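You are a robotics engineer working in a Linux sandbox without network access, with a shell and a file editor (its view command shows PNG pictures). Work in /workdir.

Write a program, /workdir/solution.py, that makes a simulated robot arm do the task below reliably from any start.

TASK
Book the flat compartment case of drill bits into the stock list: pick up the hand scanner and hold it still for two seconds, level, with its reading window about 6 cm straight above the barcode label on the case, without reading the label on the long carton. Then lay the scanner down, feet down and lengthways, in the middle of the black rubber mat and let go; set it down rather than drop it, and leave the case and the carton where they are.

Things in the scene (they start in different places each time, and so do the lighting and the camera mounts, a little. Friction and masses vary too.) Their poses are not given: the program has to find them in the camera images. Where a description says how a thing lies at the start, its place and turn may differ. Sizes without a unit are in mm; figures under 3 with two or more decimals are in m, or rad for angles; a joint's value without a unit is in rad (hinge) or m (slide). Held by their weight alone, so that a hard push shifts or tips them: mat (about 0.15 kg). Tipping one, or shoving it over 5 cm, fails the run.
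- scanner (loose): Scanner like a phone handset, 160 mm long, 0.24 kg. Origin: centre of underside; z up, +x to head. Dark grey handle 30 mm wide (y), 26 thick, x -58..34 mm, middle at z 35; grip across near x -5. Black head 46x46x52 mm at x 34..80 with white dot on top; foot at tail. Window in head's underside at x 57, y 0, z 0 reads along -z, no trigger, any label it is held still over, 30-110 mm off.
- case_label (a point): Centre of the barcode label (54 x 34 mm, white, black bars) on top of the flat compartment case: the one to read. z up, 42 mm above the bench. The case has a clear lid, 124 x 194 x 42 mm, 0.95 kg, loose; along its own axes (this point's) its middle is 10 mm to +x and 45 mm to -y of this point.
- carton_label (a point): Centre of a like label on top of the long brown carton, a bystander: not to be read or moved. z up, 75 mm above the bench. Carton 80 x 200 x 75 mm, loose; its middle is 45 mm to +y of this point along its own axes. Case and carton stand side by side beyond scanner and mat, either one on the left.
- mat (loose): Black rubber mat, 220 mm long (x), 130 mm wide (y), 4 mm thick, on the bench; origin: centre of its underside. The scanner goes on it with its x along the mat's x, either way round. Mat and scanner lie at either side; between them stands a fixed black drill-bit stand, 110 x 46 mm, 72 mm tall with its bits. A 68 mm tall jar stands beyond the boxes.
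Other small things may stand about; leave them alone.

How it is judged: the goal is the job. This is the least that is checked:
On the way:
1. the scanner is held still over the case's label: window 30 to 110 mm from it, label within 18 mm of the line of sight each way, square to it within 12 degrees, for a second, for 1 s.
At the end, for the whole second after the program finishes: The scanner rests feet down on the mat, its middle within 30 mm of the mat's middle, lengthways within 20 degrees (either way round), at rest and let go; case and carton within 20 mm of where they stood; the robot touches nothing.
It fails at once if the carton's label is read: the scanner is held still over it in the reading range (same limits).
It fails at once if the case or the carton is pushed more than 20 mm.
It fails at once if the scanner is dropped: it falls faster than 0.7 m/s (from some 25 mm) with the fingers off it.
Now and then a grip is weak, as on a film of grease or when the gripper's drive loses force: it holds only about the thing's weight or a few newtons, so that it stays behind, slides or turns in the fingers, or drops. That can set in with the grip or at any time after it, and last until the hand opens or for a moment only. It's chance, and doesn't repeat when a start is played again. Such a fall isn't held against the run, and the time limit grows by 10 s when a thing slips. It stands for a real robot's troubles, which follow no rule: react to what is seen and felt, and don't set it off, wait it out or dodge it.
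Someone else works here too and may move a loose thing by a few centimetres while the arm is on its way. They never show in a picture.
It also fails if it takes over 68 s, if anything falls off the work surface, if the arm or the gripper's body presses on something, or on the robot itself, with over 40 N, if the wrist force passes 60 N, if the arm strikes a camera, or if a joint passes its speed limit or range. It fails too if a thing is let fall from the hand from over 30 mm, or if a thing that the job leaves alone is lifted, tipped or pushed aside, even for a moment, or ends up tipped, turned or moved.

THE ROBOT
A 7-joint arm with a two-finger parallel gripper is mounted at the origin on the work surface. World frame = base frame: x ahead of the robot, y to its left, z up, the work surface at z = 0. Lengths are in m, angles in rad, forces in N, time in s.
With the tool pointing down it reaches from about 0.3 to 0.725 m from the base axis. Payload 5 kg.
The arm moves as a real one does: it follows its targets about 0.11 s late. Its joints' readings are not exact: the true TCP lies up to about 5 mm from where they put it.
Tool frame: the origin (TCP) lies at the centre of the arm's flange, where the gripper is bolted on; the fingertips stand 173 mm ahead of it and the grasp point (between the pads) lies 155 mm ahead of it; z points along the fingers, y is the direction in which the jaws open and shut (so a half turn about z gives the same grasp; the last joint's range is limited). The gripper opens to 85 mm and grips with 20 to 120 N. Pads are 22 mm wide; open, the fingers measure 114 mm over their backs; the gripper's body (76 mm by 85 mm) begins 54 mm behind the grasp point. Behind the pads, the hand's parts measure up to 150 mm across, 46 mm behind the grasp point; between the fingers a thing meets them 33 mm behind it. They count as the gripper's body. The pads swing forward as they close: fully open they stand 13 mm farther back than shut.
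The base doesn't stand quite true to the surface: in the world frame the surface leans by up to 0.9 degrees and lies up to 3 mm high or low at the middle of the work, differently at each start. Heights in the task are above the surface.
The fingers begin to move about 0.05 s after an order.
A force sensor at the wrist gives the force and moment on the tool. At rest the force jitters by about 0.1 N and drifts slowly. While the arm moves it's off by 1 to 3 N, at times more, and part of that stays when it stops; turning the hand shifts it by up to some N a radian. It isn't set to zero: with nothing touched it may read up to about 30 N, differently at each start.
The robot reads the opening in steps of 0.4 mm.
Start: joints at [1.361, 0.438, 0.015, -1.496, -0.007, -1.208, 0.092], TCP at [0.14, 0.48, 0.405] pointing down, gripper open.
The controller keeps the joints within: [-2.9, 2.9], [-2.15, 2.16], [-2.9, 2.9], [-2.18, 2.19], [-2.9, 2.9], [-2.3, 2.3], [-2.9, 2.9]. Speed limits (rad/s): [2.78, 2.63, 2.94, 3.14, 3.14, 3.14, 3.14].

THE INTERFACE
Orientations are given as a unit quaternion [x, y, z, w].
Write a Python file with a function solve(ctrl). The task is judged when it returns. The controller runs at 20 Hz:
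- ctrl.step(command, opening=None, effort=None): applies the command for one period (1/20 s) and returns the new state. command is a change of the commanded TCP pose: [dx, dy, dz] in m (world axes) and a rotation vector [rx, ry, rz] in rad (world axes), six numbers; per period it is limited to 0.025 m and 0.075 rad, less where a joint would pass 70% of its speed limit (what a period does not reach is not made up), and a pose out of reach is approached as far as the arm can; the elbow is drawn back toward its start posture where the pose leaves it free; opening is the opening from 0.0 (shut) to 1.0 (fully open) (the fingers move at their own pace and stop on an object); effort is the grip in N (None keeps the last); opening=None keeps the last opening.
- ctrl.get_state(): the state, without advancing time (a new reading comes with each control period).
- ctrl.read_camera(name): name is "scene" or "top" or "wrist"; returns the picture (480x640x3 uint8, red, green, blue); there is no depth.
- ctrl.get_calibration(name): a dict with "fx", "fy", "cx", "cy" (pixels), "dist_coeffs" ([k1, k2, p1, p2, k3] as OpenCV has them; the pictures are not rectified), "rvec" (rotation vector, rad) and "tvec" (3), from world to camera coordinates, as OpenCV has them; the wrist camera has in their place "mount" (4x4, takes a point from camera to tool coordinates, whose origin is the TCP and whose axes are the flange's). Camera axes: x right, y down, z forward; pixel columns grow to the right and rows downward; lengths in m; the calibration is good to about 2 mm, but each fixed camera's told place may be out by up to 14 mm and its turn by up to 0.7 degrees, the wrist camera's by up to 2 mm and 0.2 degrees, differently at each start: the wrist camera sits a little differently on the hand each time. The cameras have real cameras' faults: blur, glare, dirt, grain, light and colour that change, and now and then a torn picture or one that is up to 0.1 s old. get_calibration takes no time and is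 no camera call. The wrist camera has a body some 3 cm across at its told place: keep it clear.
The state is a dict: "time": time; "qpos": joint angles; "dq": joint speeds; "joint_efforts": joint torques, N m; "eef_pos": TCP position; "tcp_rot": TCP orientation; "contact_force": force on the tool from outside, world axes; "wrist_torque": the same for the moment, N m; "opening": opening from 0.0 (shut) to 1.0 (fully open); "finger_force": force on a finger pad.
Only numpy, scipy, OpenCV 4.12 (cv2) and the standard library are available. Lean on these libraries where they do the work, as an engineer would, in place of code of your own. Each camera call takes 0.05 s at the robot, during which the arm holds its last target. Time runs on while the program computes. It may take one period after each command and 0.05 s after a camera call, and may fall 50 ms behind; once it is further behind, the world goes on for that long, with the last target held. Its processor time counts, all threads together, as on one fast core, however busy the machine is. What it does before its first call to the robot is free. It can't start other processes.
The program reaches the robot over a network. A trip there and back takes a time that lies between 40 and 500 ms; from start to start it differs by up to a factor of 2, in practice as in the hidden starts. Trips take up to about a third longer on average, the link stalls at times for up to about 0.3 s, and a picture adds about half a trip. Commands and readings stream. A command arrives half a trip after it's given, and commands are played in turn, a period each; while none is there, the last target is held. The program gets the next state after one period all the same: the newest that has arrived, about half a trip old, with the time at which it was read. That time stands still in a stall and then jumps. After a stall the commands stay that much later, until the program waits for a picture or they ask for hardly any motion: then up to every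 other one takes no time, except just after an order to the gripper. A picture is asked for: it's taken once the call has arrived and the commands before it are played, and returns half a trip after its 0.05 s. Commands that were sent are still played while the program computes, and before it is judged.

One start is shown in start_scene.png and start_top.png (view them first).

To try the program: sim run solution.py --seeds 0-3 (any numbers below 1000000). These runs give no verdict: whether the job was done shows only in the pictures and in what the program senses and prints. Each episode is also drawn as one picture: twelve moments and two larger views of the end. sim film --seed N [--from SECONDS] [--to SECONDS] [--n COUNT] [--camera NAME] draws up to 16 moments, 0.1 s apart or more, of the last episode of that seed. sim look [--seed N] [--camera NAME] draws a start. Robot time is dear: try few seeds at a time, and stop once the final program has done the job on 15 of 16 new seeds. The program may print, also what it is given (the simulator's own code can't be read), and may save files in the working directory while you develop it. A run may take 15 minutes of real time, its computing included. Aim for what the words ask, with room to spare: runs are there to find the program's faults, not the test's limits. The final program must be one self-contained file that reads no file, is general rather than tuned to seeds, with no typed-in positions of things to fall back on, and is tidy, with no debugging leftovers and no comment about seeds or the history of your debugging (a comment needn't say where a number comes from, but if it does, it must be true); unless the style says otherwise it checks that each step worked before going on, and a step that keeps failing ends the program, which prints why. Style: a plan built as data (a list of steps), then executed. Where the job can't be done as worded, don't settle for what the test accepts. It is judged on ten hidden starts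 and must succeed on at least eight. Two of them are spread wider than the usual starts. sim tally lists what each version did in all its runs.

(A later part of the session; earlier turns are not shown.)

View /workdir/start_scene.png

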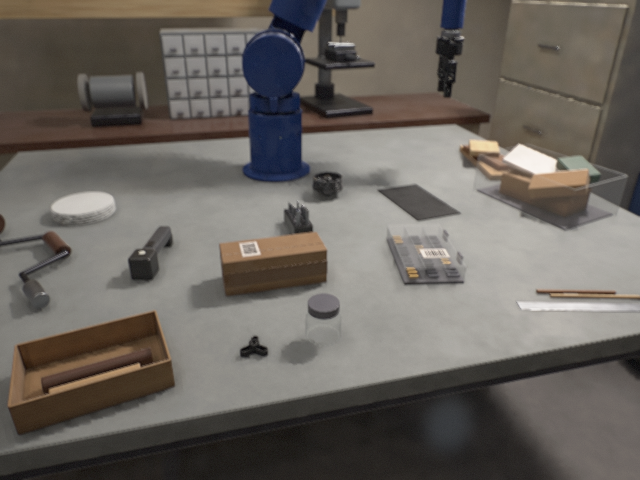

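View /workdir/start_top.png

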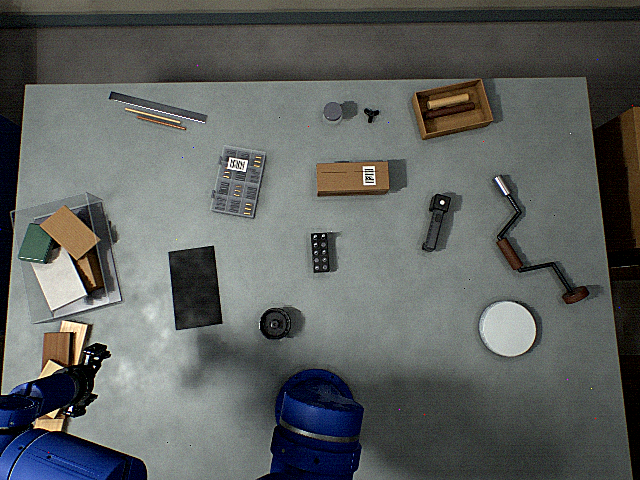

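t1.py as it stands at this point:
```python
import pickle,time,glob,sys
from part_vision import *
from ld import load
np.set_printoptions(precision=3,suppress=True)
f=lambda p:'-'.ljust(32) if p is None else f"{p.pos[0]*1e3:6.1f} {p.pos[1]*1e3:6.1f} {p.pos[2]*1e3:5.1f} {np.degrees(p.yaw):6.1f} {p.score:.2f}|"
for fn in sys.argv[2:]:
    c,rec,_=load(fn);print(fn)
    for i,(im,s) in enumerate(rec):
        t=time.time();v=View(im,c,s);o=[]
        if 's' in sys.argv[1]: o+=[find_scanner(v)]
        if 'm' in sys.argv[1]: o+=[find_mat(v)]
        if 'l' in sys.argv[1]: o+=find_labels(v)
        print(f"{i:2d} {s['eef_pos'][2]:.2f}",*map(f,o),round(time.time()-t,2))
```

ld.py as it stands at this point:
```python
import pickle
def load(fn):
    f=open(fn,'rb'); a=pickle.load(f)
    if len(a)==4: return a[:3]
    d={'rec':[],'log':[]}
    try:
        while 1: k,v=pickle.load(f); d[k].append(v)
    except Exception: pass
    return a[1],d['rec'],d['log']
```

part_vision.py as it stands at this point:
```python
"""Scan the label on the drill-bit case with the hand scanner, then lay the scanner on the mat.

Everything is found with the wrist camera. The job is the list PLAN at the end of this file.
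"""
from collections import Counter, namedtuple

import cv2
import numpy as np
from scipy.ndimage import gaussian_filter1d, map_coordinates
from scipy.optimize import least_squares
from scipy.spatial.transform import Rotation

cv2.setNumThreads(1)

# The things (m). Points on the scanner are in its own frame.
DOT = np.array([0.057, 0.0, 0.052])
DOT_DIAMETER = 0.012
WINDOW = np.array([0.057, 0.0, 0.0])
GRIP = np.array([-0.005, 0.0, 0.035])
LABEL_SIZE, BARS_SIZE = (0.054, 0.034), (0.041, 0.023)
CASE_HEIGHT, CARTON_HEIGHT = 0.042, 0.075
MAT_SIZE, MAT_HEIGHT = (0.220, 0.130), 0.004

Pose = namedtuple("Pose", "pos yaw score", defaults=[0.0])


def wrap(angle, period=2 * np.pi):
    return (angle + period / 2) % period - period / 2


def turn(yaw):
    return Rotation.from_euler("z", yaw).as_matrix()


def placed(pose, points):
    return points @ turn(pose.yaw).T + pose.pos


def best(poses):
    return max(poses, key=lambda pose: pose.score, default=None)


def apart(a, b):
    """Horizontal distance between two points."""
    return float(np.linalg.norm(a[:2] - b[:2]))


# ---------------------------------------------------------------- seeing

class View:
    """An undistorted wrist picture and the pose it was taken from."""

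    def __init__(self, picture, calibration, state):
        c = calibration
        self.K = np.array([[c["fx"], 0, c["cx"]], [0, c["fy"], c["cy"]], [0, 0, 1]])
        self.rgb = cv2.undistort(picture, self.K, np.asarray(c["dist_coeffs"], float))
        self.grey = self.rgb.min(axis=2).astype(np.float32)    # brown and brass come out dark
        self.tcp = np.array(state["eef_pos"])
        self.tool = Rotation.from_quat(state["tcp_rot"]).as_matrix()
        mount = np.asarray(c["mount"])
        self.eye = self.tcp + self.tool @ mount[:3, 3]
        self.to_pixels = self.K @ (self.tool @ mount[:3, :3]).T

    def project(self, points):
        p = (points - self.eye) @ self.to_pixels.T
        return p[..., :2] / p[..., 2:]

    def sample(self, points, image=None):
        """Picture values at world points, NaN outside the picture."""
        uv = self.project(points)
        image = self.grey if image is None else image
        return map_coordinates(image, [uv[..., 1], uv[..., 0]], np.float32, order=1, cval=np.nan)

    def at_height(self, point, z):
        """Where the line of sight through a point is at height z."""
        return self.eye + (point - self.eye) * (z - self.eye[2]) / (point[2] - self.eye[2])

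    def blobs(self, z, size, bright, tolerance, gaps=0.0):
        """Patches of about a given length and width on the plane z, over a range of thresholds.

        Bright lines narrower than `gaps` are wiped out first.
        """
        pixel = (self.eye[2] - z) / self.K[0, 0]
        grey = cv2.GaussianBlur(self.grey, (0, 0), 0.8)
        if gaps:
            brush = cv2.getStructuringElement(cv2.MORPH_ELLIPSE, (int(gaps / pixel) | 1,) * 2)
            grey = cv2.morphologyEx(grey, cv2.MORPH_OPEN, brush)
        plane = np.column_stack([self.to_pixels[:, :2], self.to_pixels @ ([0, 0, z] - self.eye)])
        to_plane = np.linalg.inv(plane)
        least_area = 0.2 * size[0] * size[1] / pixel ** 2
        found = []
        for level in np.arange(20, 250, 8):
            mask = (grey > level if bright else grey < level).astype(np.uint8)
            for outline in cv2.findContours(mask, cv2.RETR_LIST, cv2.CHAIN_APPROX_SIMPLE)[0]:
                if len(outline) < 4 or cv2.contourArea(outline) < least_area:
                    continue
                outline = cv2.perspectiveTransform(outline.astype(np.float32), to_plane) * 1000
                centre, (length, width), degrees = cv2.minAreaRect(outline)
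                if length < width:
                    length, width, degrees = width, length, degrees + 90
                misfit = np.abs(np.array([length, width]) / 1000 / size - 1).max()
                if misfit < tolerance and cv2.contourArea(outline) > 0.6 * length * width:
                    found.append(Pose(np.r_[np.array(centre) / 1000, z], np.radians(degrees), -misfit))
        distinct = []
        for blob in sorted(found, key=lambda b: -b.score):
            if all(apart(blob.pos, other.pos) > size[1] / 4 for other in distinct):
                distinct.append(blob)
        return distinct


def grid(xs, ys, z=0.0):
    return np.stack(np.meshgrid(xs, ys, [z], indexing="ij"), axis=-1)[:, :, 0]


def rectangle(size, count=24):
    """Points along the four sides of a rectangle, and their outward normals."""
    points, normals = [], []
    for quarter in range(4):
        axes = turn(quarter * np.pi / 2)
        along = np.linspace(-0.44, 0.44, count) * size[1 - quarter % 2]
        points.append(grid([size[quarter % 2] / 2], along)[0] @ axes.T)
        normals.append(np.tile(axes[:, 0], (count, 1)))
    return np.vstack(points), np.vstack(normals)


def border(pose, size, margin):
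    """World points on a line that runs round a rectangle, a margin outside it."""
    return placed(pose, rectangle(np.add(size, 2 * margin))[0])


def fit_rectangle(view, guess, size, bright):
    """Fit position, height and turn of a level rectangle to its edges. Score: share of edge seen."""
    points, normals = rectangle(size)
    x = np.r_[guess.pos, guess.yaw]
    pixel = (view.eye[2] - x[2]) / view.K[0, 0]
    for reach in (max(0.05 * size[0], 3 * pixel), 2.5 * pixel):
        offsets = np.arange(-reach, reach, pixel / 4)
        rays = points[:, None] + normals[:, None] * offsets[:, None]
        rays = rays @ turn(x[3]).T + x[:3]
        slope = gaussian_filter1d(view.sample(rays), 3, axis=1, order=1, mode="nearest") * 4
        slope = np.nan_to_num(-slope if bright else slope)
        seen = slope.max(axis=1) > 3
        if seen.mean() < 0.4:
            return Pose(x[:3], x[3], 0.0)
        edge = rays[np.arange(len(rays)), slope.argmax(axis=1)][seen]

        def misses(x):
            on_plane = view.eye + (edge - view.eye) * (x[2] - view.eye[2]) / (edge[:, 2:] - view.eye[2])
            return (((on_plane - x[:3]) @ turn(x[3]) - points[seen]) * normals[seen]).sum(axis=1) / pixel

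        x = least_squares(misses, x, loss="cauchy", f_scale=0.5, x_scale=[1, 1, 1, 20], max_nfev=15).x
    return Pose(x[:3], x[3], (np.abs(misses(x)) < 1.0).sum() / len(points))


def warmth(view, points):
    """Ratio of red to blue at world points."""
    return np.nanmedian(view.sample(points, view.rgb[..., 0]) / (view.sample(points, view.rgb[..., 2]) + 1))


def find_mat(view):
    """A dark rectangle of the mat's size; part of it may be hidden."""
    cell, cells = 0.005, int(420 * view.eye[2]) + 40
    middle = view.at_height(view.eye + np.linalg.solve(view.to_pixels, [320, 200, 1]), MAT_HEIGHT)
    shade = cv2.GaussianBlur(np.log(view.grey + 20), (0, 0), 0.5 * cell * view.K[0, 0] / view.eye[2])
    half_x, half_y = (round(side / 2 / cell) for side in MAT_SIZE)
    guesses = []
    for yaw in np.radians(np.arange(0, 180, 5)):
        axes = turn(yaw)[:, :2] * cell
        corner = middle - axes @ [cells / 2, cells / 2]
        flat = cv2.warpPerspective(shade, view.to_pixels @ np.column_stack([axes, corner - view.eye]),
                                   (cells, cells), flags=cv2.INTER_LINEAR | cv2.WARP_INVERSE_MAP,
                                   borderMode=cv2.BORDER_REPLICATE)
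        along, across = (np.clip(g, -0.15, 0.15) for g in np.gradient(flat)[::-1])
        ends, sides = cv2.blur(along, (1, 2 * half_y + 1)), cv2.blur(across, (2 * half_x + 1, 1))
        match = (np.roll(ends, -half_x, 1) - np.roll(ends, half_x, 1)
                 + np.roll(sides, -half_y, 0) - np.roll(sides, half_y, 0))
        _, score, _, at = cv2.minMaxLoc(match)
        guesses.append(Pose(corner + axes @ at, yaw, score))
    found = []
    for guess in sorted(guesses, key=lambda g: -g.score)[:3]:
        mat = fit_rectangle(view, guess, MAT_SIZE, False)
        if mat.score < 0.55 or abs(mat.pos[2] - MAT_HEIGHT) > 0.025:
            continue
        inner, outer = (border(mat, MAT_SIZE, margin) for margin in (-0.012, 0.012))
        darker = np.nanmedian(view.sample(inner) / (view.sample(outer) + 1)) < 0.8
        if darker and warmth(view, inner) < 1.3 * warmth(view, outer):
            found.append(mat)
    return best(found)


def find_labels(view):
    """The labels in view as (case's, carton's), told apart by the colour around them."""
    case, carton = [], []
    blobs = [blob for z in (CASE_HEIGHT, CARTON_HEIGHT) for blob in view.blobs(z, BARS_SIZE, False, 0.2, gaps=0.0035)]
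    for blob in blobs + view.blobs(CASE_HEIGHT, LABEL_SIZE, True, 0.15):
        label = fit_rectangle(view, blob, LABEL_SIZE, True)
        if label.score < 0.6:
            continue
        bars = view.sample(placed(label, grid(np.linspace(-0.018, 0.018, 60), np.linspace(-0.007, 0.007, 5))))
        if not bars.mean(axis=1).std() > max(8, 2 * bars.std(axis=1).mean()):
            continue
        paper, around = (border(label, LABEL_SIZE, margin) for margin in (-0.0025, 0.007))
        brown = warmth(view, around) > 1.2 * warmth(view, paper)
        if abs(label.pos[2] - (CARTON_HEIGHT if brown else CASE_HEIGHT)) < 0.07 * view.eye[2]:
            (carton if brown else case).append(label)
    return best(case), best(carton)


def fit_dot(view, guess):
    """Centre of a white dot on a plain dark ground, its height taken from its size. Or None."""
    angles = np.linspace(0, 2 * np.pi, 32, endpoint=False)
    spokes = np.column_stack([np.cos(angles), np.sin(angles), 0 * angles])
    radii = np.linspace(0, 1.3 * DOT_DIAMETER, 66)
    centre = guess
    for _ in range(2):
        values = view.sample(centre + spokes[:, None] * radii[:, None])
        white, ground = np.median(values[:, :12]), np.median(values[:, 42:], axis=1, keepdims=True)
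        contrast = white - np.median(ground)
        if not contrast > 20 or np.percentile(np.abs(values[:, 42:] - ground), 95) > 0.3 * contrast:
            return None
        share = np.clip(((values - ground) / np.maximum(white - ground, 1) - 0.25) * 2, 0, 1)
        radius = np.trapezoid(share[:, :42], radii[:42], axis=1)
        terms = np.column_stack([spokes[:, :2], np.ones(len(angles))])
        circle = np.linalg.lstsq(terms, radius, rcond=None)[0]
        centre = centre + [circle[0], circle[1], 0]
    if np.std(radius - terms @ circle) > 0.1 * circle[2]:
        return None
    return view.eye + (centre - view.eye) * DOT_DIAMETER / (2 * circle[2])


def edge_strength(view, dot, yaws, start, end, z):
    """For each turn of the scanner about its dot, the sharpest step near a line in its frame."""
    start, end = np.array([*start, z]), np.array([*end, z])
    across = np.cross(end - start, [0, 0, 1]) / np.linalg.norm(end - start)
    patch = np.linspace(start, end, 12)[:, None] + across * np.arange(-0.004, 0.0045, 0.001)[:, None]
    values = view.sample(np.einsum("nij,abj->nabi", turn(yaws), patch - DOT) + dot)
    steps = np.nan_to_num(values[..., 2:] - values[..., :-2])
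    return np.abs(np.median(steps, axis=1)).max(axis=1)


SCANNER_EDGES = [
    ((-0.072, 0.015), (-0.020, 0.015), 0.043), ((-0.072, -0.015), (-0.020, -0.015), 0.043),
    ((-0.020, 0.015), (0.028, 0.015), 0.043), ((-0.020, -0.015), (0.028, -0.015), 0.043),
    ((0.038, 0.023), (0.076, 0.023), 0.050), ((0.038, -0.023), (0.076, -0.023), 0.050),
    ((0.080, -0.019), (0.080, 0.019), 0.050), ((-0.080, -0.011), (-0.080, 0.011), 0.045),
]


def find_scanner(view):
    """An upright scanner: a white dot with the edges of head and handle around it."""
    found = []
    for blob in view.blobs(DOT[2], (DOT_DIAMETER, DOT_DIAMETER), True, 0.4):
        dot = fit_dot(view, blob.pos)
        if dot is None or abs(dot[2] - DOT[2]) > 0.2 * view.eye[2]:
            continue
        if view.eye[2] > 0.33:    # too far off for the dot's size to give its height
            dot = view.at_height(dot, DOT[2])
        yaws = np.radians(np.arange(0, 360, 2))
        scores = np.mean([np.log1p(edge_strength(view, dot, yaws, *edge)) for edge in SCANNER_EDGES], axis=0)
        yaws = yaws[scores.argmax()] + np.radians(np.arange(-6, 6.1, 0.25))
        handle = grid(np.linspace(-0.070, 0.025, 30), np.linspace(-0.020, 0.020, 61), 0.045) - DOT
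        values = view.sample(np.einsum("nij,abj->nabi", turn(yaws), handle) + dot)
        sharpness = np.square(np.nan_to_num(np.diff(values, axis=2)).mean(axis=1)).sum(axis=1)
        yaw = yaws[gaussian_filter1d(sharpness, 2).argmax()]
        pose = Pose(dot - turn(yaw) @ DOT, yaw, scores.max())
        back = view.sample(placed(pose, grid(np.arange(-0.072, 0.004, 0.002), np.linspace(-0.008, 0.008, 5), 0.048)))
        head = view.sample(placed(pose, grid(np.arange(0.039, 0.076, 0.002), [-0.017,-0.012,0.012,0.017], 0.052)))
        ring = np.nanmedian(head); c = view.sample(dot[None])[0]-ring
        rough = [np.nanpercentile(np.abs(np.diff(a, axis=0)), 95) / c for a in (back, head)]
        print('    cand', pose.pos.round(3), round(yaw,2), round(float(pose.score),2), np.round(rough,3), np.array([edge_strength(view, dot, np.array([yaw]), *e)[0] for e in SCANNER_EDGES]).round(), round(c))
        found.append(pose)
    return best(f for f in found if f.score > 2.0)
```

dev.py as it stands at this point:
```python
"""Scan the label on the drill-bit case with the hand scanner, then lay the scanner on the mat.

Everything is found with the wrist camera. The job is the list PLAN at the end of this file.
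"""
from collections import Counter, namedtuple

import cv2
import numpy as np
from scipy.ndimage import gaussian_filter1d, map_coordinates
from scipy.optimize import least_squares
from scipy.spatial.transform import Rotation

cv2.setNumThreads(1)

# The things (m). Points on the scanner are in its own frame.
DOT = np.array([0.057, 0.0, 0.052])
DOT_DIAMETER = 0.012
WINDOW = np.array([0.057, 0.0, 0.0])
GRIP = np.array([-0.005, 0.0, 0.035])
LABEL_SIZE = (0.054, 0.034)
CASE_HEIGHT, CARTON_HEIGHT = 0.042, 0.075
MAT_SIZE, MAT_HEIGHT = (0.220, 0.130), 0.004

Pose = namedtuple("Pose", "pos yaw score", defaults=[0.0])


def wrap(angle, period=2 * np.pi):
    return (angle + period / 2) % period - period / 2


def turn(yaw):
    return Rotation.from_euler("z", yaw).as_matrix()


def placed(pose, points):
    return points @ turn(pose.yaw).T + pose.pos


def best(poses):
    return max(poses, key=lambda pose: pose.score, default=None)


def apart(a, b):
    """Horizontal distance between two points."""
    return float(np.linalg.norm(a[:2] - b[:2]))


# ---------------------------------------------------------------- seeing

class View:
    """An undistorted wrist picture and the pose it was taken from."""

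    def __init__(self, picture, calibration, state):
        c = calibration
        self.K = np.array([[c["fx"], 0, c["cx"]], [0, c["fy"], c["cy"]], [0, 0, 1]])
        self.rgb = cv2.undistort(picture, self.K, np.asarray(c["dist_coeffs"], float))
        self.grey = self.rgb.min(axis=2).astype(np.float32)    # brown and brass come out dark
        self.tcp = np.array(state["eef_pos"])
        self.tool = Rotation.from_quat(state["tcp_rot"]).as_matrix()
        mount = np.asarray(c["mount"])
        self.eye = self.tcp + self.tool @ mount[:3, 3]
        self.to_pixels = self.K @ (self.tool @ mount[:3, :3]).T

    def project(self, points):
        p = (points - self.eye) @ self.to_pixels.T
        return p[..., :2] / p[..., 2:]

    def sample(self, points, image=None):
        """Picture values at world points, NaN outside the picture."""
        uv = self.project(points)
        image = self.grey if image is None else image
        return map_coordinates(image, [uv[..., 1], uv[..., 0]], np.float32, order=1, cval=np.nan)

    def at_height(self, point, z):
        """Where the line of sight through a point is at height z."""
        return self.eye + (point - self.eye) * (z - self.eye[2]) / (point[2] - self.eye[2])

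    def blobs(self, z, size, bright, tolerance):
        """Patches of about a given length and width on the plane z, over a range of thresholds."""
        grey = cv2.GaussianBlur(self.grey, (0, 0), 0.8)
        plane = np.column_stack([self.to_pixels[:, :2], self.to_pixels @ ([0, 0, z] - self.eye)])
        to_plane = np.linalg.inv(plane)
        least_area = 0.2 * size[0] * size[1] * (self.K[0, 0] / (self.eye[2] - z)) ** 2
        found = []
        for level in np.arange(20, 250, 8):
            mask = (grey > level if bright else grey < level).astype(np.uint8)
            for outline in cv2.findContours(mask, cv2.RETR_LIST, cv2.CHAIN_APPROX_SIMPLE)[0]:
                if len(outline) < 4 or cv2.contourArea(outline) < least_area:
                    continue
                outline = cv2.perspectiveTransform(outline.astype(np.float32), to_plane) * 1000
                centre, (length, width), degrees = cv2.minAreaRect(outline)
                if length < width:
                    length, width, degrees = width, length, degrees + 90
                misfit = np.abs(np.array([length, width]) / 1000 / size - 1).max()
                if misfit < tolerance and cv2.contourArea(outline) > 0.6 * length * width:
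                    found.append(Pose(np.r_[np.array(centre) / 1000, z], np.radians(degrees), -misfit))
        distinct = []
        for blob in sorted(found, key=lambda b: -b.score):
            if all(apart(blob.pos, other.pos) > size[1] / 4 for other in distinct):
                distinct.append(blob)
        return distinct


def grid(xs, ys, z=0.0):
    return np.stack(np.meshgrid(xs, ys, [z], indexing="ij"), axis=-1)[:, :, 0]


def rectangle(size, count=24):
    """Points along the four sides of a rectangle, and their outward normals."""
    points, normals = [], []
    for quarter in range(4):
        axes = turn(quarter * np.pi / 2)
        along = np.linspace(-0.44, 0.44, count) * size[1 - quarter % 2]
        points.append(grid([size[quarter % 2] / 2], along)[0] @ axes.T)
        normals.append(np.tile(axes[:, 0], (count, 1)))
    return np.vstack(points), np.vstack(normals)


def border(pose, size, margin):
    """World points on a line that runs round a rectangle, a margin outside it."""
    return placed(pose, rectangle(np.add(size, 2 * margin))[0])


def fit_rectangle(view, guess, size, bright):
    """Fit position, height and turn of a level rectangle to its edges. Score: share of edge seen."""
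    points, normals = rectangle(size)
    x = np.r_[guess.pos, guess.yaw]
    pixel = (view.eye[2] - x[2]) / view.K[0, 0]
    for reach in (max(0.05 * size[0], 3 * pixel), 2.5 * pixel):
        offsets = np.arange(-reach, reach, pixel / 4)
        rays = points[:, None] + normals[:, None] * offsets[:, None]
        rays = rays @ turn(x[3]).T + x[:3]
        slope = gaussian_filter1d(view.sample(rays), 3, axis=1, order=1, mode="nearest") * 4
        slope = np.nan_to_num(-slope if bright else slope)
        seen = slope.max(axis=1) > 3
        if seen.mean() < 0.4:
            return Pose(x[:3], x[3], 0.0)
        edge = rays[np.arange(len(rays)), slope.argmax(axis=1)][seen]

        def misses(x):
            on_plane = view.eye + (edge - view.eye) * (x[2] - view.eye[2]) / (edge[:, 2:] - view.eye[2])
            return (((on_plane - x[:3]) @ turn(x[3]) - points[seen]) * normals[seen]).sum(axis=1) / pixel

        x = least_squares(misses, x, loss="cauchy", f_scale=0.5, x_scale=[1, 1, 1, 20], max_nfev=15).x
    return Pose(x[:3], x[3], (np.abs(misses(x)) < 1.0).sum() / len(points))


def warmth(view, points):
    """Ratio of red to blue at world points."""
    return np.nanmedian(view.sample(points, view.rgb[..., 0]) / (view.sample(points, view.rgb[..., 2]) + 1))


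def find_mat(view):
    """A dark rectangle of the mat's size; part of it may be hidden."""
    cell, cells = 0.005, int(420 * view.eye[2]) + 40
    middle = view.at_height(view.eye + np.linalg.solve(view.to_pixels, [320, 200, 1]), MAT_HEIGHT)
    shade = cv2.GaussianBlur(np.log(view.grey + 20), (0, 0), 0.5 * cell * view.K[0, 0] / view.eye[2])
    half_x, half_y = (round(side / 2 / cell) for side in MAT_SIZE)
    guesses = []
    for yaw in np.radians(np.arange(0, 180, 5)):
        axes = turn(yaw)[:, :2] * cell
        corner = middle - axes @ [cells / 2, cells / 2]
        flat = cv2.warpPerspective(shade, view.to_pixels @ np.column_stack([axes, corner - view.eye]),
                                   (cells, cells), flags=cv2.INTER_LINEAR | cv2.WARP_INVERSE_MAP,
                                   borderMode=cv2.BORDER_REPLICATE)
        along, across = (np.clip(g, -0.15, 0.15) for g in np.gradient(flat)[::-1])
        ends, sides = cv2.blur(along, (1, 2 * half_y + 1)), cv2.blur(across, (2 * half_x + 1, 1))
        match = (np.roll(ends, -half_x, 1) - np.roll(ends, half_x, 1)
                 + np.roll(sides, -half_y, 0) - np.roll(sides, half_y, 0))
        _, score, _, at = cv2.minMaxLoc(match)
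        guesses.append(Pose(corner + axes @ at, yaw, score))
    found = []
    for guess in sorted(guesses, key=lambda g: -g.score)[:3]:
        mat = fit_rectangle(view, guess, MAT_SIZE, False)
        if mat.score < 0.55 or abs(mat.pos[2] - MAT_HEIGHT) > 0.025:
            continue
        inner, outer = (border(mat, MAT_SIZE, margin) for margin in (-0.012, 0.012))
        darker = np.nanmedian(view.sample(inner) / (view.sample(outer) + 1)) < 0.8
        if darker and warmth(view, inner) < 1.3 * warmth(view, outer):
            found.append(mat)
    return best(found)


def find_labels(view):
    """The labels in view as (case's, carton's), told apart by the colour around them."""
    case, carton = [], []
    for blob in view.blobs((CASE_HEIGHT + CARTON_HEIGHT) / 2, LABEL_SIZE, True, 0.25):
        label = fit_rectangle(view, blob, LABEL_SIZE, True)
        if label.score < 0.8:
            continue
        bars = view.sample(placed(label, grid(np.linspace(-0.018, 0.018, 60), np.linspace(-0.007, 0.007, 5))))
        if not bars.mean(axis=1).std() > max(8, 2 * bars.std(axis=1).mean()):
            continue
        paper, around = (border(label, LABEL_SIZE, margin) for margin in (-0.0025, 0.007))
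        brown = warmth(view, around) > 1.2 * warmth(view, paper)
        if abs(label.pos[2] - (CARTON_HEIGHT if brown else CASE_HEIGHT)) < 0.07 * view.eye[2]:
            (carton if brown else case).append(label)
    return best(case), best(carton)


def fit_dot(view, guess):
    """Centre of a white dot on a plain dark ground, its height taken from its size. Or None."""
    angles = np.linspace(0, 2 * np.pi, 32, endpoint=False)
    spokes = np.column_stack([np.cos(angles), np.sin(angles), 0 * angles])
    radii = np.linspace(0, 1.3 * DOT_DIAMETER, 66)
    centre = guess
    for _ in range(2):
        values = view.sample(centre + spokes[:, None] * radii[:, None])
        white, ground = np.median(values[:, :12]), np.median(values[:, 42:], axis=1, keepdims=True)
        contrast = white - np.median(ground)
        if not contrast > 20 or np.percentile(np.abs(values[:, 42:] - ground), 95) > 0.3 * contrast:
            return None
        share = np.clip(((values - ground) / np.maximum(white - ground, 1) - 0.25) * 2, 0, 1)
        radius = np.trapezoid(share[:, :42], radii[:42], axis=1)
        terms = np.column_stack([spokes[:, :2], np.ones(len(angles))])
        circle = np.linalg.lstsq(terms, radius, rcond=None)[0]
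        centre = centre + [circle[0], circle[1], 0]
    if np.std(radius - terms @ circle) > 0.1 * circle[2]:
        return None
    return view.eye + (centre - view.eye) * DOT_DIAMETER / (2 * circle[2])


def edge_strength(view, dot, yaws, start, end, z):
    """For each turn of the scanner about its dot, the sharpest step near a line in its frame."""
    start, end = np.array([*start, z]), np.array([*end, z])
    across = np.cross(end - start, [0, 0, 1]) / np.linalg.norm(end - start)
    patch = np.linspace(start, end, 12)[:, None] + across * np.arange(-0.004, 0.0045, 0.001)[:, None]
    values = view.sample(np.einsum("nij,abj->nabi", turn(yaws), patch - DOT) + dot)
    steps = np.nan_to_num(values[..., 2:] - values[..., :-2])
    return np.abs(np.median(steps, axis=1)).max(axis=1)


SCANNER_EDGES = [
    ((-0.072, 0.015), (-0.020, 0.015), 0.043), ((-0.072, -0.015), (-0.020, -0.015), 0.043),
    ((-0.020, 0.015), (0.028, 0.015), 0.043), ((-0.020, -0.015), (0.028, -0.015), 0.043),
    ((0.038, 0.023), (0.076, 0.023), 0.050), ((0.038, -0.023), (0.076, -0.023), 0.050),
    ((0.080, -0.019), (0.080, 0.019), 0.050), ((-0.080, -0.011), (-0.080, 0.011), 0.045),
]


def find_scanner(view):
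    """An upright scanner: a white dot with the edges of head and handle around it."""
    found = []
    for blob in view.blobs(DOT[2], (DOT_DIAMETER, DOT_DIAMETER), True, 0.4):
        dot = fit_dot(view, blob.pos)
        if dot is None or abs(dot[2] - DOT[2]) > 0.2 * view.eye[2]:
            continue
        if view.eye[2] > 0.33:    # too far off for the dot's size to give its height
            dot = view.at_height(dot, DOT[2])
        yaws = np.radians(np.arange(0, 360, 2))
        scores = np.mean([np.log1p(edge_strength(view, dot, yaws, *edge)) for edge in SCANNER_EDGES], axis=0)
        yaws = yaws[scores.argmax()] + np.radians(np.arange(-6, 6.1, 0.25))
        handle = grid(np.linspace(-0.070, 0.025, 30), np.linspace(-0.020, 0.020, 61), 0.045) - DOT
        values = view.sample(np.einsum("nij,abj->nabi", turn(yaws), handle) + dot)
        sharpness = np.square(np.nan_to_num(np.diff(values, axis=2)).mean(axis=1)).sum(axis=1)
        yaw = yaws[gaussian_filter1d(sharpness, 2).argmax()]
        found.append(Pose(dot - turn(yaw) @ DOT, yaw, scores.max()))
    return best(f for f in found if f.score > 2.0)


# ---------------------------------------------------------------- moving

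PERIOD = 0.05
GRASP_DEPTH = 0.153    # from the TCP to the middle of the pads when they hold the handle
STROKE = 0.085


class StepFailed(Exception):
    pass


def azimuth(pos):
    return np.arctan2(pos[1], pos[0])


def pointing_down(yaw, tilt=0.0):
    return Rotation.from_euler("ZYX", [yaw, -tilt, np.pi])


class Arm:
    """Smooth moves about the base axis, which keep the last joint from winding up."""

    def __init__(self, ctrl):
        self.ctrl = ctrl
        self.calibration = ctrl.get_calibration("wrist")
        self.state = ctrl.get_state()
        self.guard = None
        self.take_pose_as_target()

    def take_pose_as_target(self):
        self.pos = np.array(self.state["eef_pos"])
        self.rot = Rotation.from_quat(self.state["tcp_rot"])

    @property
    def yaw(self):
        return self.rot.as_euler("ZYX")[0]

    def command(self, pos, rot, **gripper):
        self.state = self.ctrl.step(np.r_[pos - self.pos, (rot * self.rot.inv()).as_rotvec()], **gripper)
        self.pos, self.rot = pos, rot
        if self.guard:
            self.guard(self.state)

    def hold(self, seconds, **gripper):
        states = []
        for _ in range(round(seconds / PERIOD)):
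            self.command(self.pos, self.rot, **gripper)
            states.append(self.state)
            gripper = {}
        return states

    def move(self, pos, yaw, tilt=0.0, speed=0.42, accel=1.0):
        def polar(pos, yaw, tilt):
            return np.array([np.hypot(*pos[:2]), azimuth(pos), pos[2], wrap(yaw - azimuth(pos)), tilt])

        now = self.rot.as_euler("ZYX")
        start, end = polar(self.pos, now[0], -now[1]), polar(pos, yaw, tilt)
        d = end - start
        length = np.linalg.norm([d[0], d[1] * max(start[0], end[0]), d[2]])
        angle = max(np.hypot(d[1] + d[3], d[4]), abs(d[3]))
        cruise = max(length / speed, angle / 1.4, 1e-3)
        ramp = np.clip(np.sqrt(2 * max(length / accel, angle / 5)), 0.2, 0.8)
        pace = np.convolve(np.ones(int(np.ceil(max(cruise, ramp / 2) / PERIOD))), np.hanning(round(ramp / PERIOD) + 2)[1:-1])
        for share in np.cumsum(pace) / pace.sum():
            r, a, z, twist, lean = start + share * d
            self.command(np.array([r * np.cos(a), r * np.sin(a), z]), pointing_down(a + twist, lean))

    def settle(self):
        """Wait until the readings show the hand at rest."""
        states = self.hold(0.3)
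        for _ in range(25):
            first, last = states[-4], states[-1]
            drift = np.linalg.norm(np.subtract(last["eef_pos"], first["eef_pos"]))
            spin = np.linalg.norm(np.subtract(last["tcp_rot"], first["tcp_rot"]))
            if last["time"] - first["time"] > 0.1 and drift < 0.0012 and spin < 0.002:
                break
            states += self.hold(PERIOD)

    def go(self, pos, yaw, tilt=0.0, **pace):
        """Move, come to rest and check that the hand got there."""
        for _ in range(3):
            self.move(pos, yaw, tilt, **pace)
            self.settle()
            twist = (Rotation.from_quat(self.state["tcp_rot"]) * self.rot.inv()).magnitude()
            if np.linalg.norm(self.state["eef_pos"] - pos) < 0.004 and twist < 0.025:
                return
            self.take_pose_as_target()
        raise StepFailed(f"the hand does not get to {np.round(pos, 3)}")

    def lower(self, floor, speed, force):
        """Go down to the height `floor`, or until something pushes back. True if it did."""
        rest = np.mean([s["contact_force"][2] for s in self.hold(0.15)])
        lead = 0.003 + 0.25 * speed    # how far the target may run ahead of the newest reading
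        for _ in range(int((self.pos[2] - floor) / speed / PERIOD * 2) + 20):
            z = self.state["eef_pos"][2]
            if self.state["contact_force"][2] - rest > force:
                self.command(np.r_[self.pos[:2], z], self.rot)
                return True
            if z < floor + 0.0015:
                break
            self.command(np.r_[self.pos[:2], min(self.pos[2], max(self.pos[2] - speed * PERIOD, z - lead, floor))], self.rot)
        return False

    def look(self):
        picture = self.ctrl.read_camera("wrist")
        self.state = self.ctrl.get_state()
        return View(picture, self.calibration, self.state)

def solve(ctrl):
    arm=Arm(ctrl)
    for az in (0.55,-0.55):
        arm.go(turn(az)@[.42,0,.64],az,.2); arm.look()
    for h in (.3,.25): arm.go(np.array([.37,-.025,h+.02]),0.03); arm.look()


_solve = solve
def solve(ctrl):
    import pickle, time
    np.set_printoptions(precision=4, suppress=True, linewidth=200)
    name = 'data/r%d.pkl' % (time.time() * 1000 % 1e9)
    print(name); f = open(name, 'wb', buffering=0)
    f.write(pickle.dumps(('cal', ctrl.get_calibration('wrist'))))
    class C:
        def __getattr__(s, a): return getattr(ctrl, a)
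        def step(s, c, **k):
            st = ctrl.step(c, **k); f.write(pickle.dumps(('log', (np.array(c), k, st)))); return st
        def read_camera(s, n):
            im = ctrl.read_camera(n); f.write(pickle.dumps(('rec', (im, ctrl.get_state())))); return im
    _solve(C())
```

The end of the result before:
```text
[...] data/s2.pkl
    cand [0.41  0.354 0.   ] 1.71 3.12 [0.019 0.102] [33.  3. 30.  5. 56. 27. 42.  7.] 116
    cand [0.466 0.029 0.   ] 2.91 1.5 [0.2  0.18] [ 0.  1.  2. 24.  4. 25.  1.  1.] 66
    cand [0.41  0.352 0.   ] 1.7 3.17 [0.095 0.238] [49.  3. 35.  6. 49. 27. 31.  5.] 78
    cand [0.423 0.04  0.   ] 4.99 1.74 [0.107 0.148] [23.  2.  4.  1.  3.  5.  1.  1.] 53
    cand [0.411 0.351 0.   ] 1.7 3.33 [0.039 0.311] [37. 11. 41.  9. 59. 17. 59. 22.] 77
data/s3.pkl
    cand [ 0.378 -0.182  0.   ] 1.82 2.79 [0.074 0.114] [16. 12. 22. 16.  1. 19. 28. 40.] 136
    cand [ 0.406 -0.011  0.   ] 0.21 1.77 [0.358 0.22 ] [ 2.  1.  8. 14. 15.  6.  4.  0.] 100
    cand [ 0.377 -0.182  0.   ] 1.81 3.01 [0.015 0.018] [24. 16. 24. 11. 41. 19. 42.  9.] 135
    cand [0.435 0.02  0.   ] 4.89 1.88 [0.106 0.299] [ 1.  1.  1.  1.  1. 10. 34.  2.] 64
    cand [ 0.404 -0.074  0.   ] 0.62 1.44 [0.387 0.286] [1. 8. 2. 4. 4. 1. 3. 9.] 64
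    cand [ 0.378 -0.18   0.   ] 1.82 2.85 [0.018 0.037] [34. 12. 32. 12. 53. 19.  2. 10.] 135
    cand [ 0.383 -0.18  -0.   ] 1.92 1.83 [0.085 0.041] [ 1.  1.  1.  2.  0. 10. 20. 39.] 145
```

```bash
cd /workdir; python3 t1.py m data/r219321515.pkl data/r219456408.pkl; python3 - <<'E'
from ld import load
import cv2,numpy as np
c,r,_=load('data/r219456408.pkl');print(c)
c,r2,log=load('data/r219321515.pkl');print(c)
cv2.imwrite('m1.png',cv2.resize(np.vstack([np.hstack([r[0][0],r[1][0]]),np.hstack([r[3][0],r2[11][0]])])[...,::-1],None,fx=1.5,fy=1.5))
for cm,k,s in log:
    if 32.2<s['time']<34.2: print(round(s['time'],2),round(cm[2]*1e3,2),k,round(s['eef_pos'][2]*1e3,1),s['contact_force'].round(1),round(s['finger_force']))
E
```

View /workdir/m1.png

```text
data/r219321515.pkl
 0 0.64  407.9  290.7  -0.2  167.2 1.00| 0.15
 1 0.64 -                                0.12
 2 0.30 -                                0.05
 3 0.25 -                                0.06
 4 0.19 -                                0.04
 5 0.21 -                                0.05
 6 0.30 -                                0.06
 7 0.29 -                                0.05
 8 0.30 -                                0.05
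 9 0.29 -                                0.05
10 0.30 -                                0.05
11 0.30  409.4  294.6   2.9  167.2 0.95| 0.12
12 0.34  409.6  294.5   1.9  167.2 1.00| 0.09
data/r219456408.pkl
 0 0.64  508.4  391.3   4.3    6.6 1.00| 0.15
 1 0.64 -                                0.14
 2 0.32 -                                0.08
 3 0.27 -                                0.05
{'fx': 393.79, 'fy': 393.35, 'cx': 323.54, 'cy': 242.65, 'dist_coeffs': array([-5.146e-02,  5.475e-02, -4.000e-05,  1.700e-04, -1.769e-02]), 'mount': array([[ 1.12904751e-03, -9.47470426e-01, -3.19841394e-01,
         8.27238754e-02],
       [ 9.99998950e-01,  7.79347219e-04,  1.22134875e-03,
         1.63997912e-02],
       [-9.07924323e-04, -3.19842437e-01,  9.47470311e-01,
         3.02766149e-02],
       [ 0.00000000e+00,  0.00000000e+00,  0.00000000e+00,
         1.00000000e+00]])}
{'fx': 393.79, 'fy': 393.35, 'cx': 323.54, 'cy': 242.65, 'dist_coeffs': array([-5.146e-02,  5.475e-02, -4.000e-05,  1.700e-04, -1.769e-02]), 'mount': array([[ 1.12904751e-03, -9.47470426e-01, -3.19841394e-01,
         8.27255254e-02],
       [ 9.99998950e-01,  7.79347219e-04,  1.22134875e-03,
         1.64018673e-02],
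       [-9.07924323e-04, -3.19842437e-01,  9.47470311e-01,
         3.02794119e-02],
       [ 0.00000000e+00,  0.00000000e+00,  0.00000000e+00,
         1.00000000e+00]])}
32.24 -9.11 {} 296.6 [-0.9 -0.9 -7.8] 59
32.29 -9.28 {} 291.7 [ 1.2 -0.3 -8. ] 59
32.34 -9.28 {} 284.1 [ 1.   1.9 -7. ] 59
32.39 -9.28 {} 274.8 [-0.4  1.  -9. ] 59
32.44 -9.11 {} 264.9 [ -1.1   0.1 -10.2] 59
32.48 -8.47 {} 258.3 [-0.4 -1.1 -9.6] 59
32.48 -7.25 {} 258.3 [-0.4 -1.1 -9.6] 59
32.59 -5.57 {} 235.7 [-1.1 -2.  -9.7] 59
32.64 -3.71 {} 226.8 [ -1.1  -0.2 -12. ] 59
32.69 -2.03 {} 219.4 [ -1.3  -1.7 -10.5] 59
32.73 -0.82 {} 214.1 [ -1.3  -1.5 -10.1] 59
32.79 -0.18 {} 207.7 [ 0.6 -1.1 -9.9] 59
32.84 0.0 {} 203.4 [ -2.2   0.5 -10.1] 59
32.88 0.0 {} 200.9 [ -1.6  -0.9 -11.3] 59
32.94 0.0 {} 199.3 [-13.8   0.9  27.8] 64
32.99 0.0 {} 199.3 [-9.1  3.9 29.4] 65
33.03 0.0 {} 199.3 [-9.   0.8 21.5] 64
33.09 0.0 {} 199.4 [-5.4 -0.2 10.7] 62
33.14 0.0 {'effort': 22} 199.4 [-4.7  1.4  3. ] 61
33.19 0.0 {} 199.4 [-1.3  0.5 -4.6] 60
33.23 0.0 {} 199.5 [-0.6 -0.9 -9.2] 59
33.28 0.0 {} 199.5 [-0.4 -0.8 -9.7] 59
33.33 -0.35 {} 199.5 [-0.5 -0.7 -9.3] 59
33.39 -0.35 {} 199.6 [-0.3 -0.6 -8.9] 59
33.44 -0.35 {} 199.4 [ 1.6  0.3 -0.4] 61
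33.48 2.57 {} 199.4 [-3.  -0.1 14.8] 62
33.52 0.0 {'opening': 0.68, 'effort': 60} 199.3 [-8.9 -4.1 22.3] 63
33.58 0.0 {} 199.3 [-11.4  -2.7  34. ] 65
33.63 0.0 {} 199.3 [-10.9  -4.5  24. ] 64
33.68 0.0 {} 199.3 [-2.  -2.1 -7.7] 0
33.74 0.0 {} 199.3 [-0.8 -1.2 -7. ] 0
33.79 0.0 {} 199.5 [-1.1 -1.  -7. ] 0
33.83 0.0 {} 199.7 [-1.2 -1.1 -7.2] 0
33.88 0.0 {} 200.1 [-1.4 -1.2 -7.5] 0
33.94 0.0 {} 200.4 [-0.2 -1.8 -7.8] 0
33.98 0.0 {} 200.6 [-0.1 -1.6 -7.7] 0
34.04 0.16 {} 200.8 [-0.2 -1.1 -7.6] 0
34.09 0.74 {} 201.0 [-0.2 -1.  -7.3] 0
34.14 1.91 {} 201.1 [-0.4 -1.1 -7.2] 0
34.19 3.67 {} 201.1 [ 0.  -0.7 -7.3] 0
```

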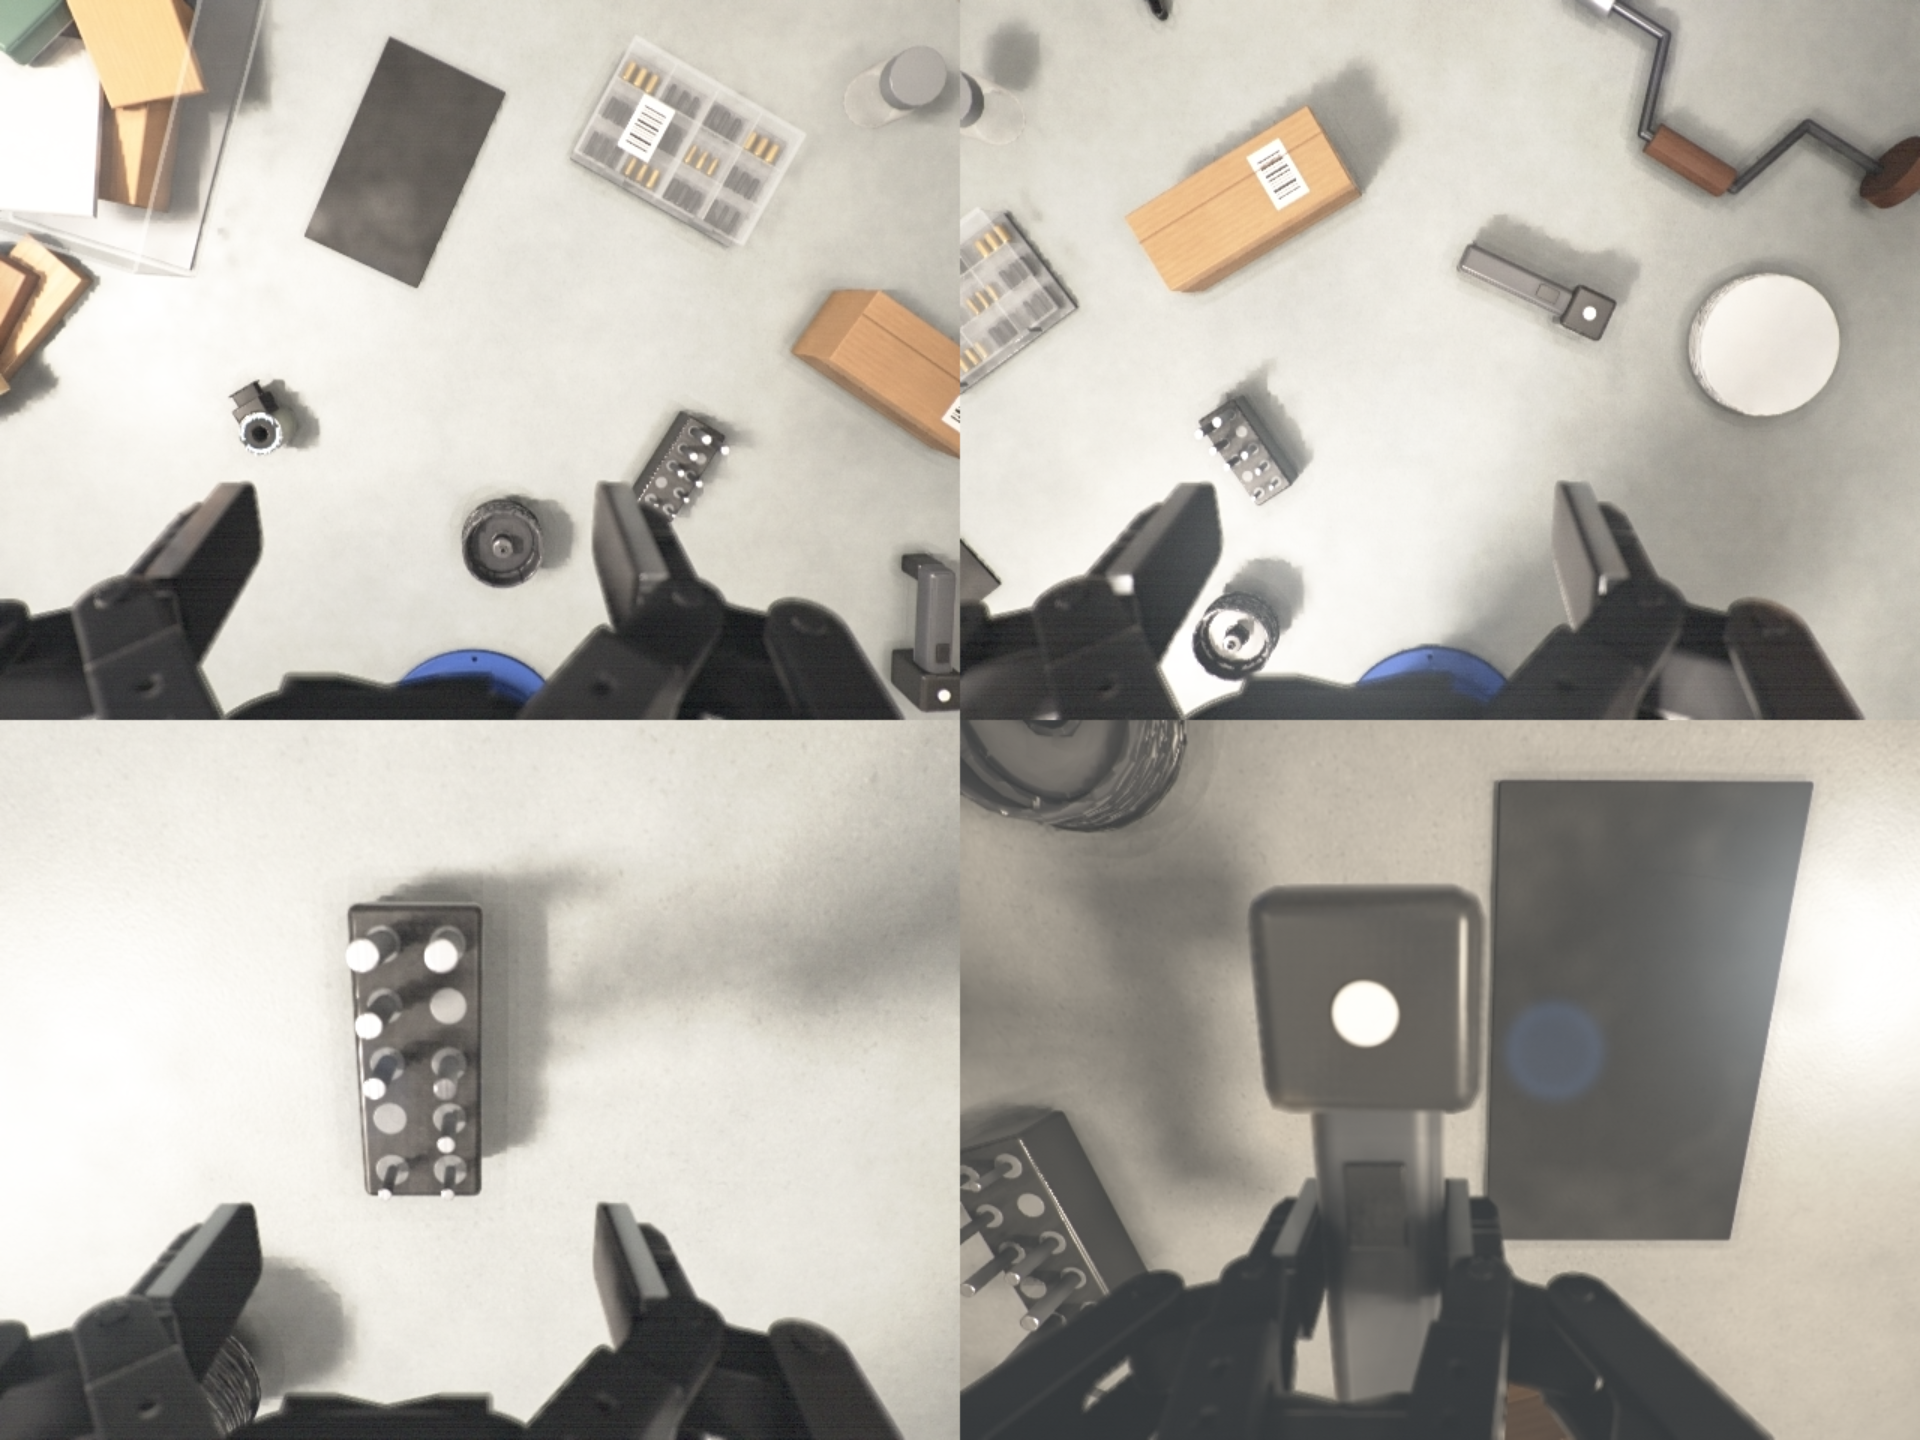

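```bash
cd /workdir; python3 - <<'E'
s=open('part_vision.py').read()
a=s.index("        pose = Pose(dot - turn"); b=s.index("    return best(f for f in found if f.score > 2.0)")
s=s[:a]+'''        pose = Pose(dot - turn(yaw) @ DOT, yaw)
        back = view.sample(placed(pose, grid(np.arange(-0.072, 0.004, 0.002), np.linspace(-0.008, 0.008, 5), 0.048)))
        contrast = view.sample(dot[None])[0] - np.median(view.sample(dot + rectangle((0.024, 0.024))[0]))
        roughness = np.percentile(np.abs(np.diff(back, axis=0)), 95) / max(contrast, 1)
        found.append(pose._replace(score=scores.max() - 2 * roughness))
'''+s[b:].replace("f.score > 2.0","f.score > 2.2")
s=s.replace("a white dot with the edges of head and handle around it.","a white dot, the edges of head and handle around it, and a smooth back.")
s=s.replace("if label.score < 0.6:","if label.score < 0.8:")
s=s.replace("come out dark\n","come out dark\n        self.light = 255 * (self.grey / 255) ** 2.2            # gamma undone: blur then leaves edges in place\n")
s=s.replace("slope = gaussian_filter1d(view.sample(rays), 3, axis=1, order=1, mode=\"nearest\") * 4","slope = gaussian_filter1d(view.sample(rays, view.light), 3, axis=1, order=1, mode=\"nearest\") * 4")
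s=s.replace("slope.max(axis=1) > 3","slope.max(axis=1) > 1")
s=s.replace("values = view.sample(centre + spokes[:, None] * radii[:, None])","values = view.sample(centre + spokes[:, None] * radii[:, None], view.light)")
s=s.replace("contrast > 20","contrast > 12")
open('part_vision.py','w').write(s)
E
python3 t1.py sml data/*.pkl | grep -vE "^.{8}(- +){4}[0-9]"
```

```text
data/r219110674.pkl
 0 0.64  496.8  237.1   0.0   69.2 3.04| -                                 651.2 -108.1  34.8   41.3 1.00|  638.6  157.2  65.3  167.4 1.00| 0.85
 1 0.64 -                                 497.6 -313.5   0.0  177.5 1.00|  650.4 -101.8  34.3   40.5 1.00| -                                0.85
 2 0.31  498.9  238.0  -1.7   69.2 3.42| -                                -                                -                                0.21
 3 0.27  498.8  237.6  -1.0   69.2 3.43| -                                -                                -                                0.22
 4 0.27  498.6  237.6  -1.2   69.2 3.43| -                                -                                -                                0.26
 8 0.31  498.0  237.0  -1.7   69.2 3.42| -                                -                                -                                0.24
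 9 0.27  498.1  236.9  -1.3   69.2 3.45| -                                -                                -                                0.22
10 0.27  498.1  236.8  -1.7   69.2 3.44| -                                -                                -                                0.21
data/r219321515.pkl
 0 0.64 -                                 408.0  290.6   1.2  167.2 0.98|  598.1  -79.8  33.7   45.9 1.00|  643.7  141.3  71.4    6.6 1.00| 0.84
 1 0.64  463.2 -237.7   0.0  124.2 3.08| -                                 595.2  -73.0  35.3   46.2 1.00| -                                0.4
 2 0.30  483.9 -244.4  -0.1  124.2 3.03| -                                -                                -                                0.25
 3 0.25  484.2 -244.8  -1.0  124.5 3.08| -                                -                                -                                0.24
 6 0.30 -                                -                                 598.6  -73.3  40.7   46.1 1.00| -                                0.26
 8 0.30 -                                -                                 597.6  -72.5  39.3   46.1 1.00| -                                0.27
10 0.30 -                                -                                 598.5  -72.5  39.5   46.0 1.00| -                                0.28
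11 0.30 -                                 409.3  294.7   3.0  167.1 0.97| -                                -                                0.33
12 0.34  411.7  295.9   9.7  167.5 3.48|  409.5  294.5   2.4  167.2 0.98| -                                -                                0.26
data/r219321547.pkl
 0 0.64  495.7  236.5   0.0   69.2 3.10| -                                 650.0 -108.2  34.6   41.1 1.00|  637.6  156.9  64.1  167.3 1.00| 0.54
 1 0.64 -                                 497.3 -313.6   0.1  177.5 1.00|  651.0 -101.3  31.9   40.5 1.00| -                                0.61
 2 0.30  496.9  237.6  -2.5   69.2 3.39| -                                -                                -                                0.22
 3 0.24  497.2  236.5  -1.4   69.5 3.52| -                                -                                -                                0.22
 6 0.30 -                                -                                 649.3 -104.3  36.8   41.1 0.97| -                                0.27
 7 0.30 -                                -                                 648.9 -105.1  37.5   41.2 0.98| -                                0.36
 8 0.30 -                                -                                 668.1  -55.2  38.0  131.0 0.83| -                                0.33
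 9 0.30 -                                -                                 649.0 -104.8  37.1   41.0 0.98| -                                0.31
10 0.30 -                                -                                 648.9 -104.6  38.1   40.9 0.97| -                                0.33
12 0.30 -                                -                                 649.3 -105.9  37.4   40.9 0.97| -                                0.32
13 0.30 -                                -                                 648.9 -104.7  38.1   40.7 0.97| -                                0.32
14 0.30 -                                -                                 649.2 -104.7  38.0   40.9 0.99| -                                0.29
data/r219456408.pkl
 0 0.64 -                                 508.2  391.0   5.9    6.5 0.99|  650.8  203.4  57.8    3.7 1.00| -                                0.72
 1 0.64  379.6 -355.5   0.0  214.0 3.62| -                                -                                 592.0 -204.7  82.1  178.4 1.00| 0.57
data/s0.pkl
 0 0.62 -                                 478.8  279.6   2.3   10.1 1.00|  580.7 -127.7  37.2  157.7 0.86|  707.7  187.2  66.2    0.9 1.00| 0.53
 1 0.62  364.9 -357.6   0.0   12.3 3.01|  479.0  278.7   5.9    9.8 1.00|  580.1 -125.9  37.4  157.8 1.00|  706.1  189.9  69.1    0.7 1.00| 0.64
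 2 0.62  363.4 -356.5   0.0   11.8 3.33| -                                 579.0 -125.2  38.5  157.1 1.00| -                                0.59
 3 0.42  363.4 -355.9  -0.0   11.5 3.51| -                                 578.7 -125.7  40.1  156.9 1.00| -                                0.45
 4 0.42  364.1 -357.1   0.0   12.0 3.33| -                                 579.4 -126.8  40.0  157.3 1.00| -                                0.56
 5 0.42 -                                 481.7  275.8   7.4    9.5 0.83|  578.6 -131.2  37.4  157.8 1.00|  705.8  184.5  71.4    0.4 1.00| 0.31
 6 0.42 -                                 479.1  276.6   3.9    9.6 1.00| -                                -                                0.36
data/s1.pkl
 0 0.62 -                                 472.7  272.4  -5.2  169.6 1.00| -                                 653.1   95.6  73.1  166.7 1.00| 0.41
 1 0.62  360.9 -301.8   0.0  349.0 3.36|  471.5  270.4  -4.4  169.5 0.98|  579.5 -264.3  42.5  150.1 1.00|  653.0   93.1  67.4  166.8 1.00| 0.73
 2 0.62  358.8 -299.6   0.0  348.8 3.37| -                                 578.4 -262.7  32.8  150.1 1.00| -                                0.53
 3 0.42  360.5 -298.6   0.0  348.8 3.22| -                                 578.4 -262.2  35.4  150.1 1.00| -                                0.34
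 4 0.42 -                                -                                 578.4 -263.6  36.8  150.0 1.00| -                                0.47
 5 0.42 -                                 473.2  270.2  -4.3  169.3 0.78| -                                 653.2   91.5  68.8  166.4 1.00| 0.37
 6 0.42 -                                 472.0  270.0  -4.0  169.1 0.97| -                                -                                0.35
data/s2.pkl
 0 0.62  410.5  354.3   0.0   97.8 3.08| -                                -                                 617.9  145.8  67.9  178.6 1.00| 0.43
 1 0.62  409.5  351.9   0.0   97.2 2.98|  320.5 -358.9  13.2   12.5 0.91|  612.3 -192.2  41.0  111.0 1.00|  616.1  146.5  67.8  178.3 1.00| 0.53
 2 0.62 -                                 314.7 -363.8   6.1   11.9 1.00|  610.6 -192.6  34.7  110.8 1.00| -                                0.49
 3 0.42 -                                 316.6 -362.0   6.8   11.7 0.86|  610.2 -192.2  38.6  110.9 1.00| -                                0.38
 4 0.42 -                                 318.0 -362.2   5.9   12.0 0.56|  610.1 -193.4  38.7  110.8 1.00| -                                0.4
 5 0.42 -                                -                                -                                 616.3  143.0  71.4  178.2 1.00| 0.26
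 6 0.42  410.8  350.7   0.0   97.2 3.24| -                                -                                -                                0.35
data/s3.pkl
 0 0.62 -                                 388.5  228.0   1.7  176.5 1.00|  609.6  210.0  40.9   13.5 1.00| -                                0.66
 1 0.62  377.9 -182.4   0.0  104.0 2.60|  388.6  227.4   3.0  176.1 0.84|  610.2  210.7  35.7   13.1 1.00|  579.5 -223.8  72.1  154.5 1.00| 0.67
 2 0.62  377.2 -182.1   0.0  103.8 2.98| -                                -                                 579.8 -223.0  66.3  154.0 1.00| 0.41
 3 0.42  378.0 -180.2   0.0  104.2 2.80| -                                -                                 579.2 -222.4  71.1  154.0 1.00| 0.3
 4 0.42 -                                 625.7 -150.4  20.6   64.2 0.64| -                                 576.4 -224.3  65.5  154.3 0.97| 0.36
 5 0.42 -                                 392.5  226.2   6.1   -3.9 0.55|  610.7  207.0  39.2   12.8 1.00| -                                0.43
 6 0.42 -                                 390.1  228.5   6.0   -3.6 0.97|  610.2  208.3  39.4   13.0 1.00| -                                0.4
```

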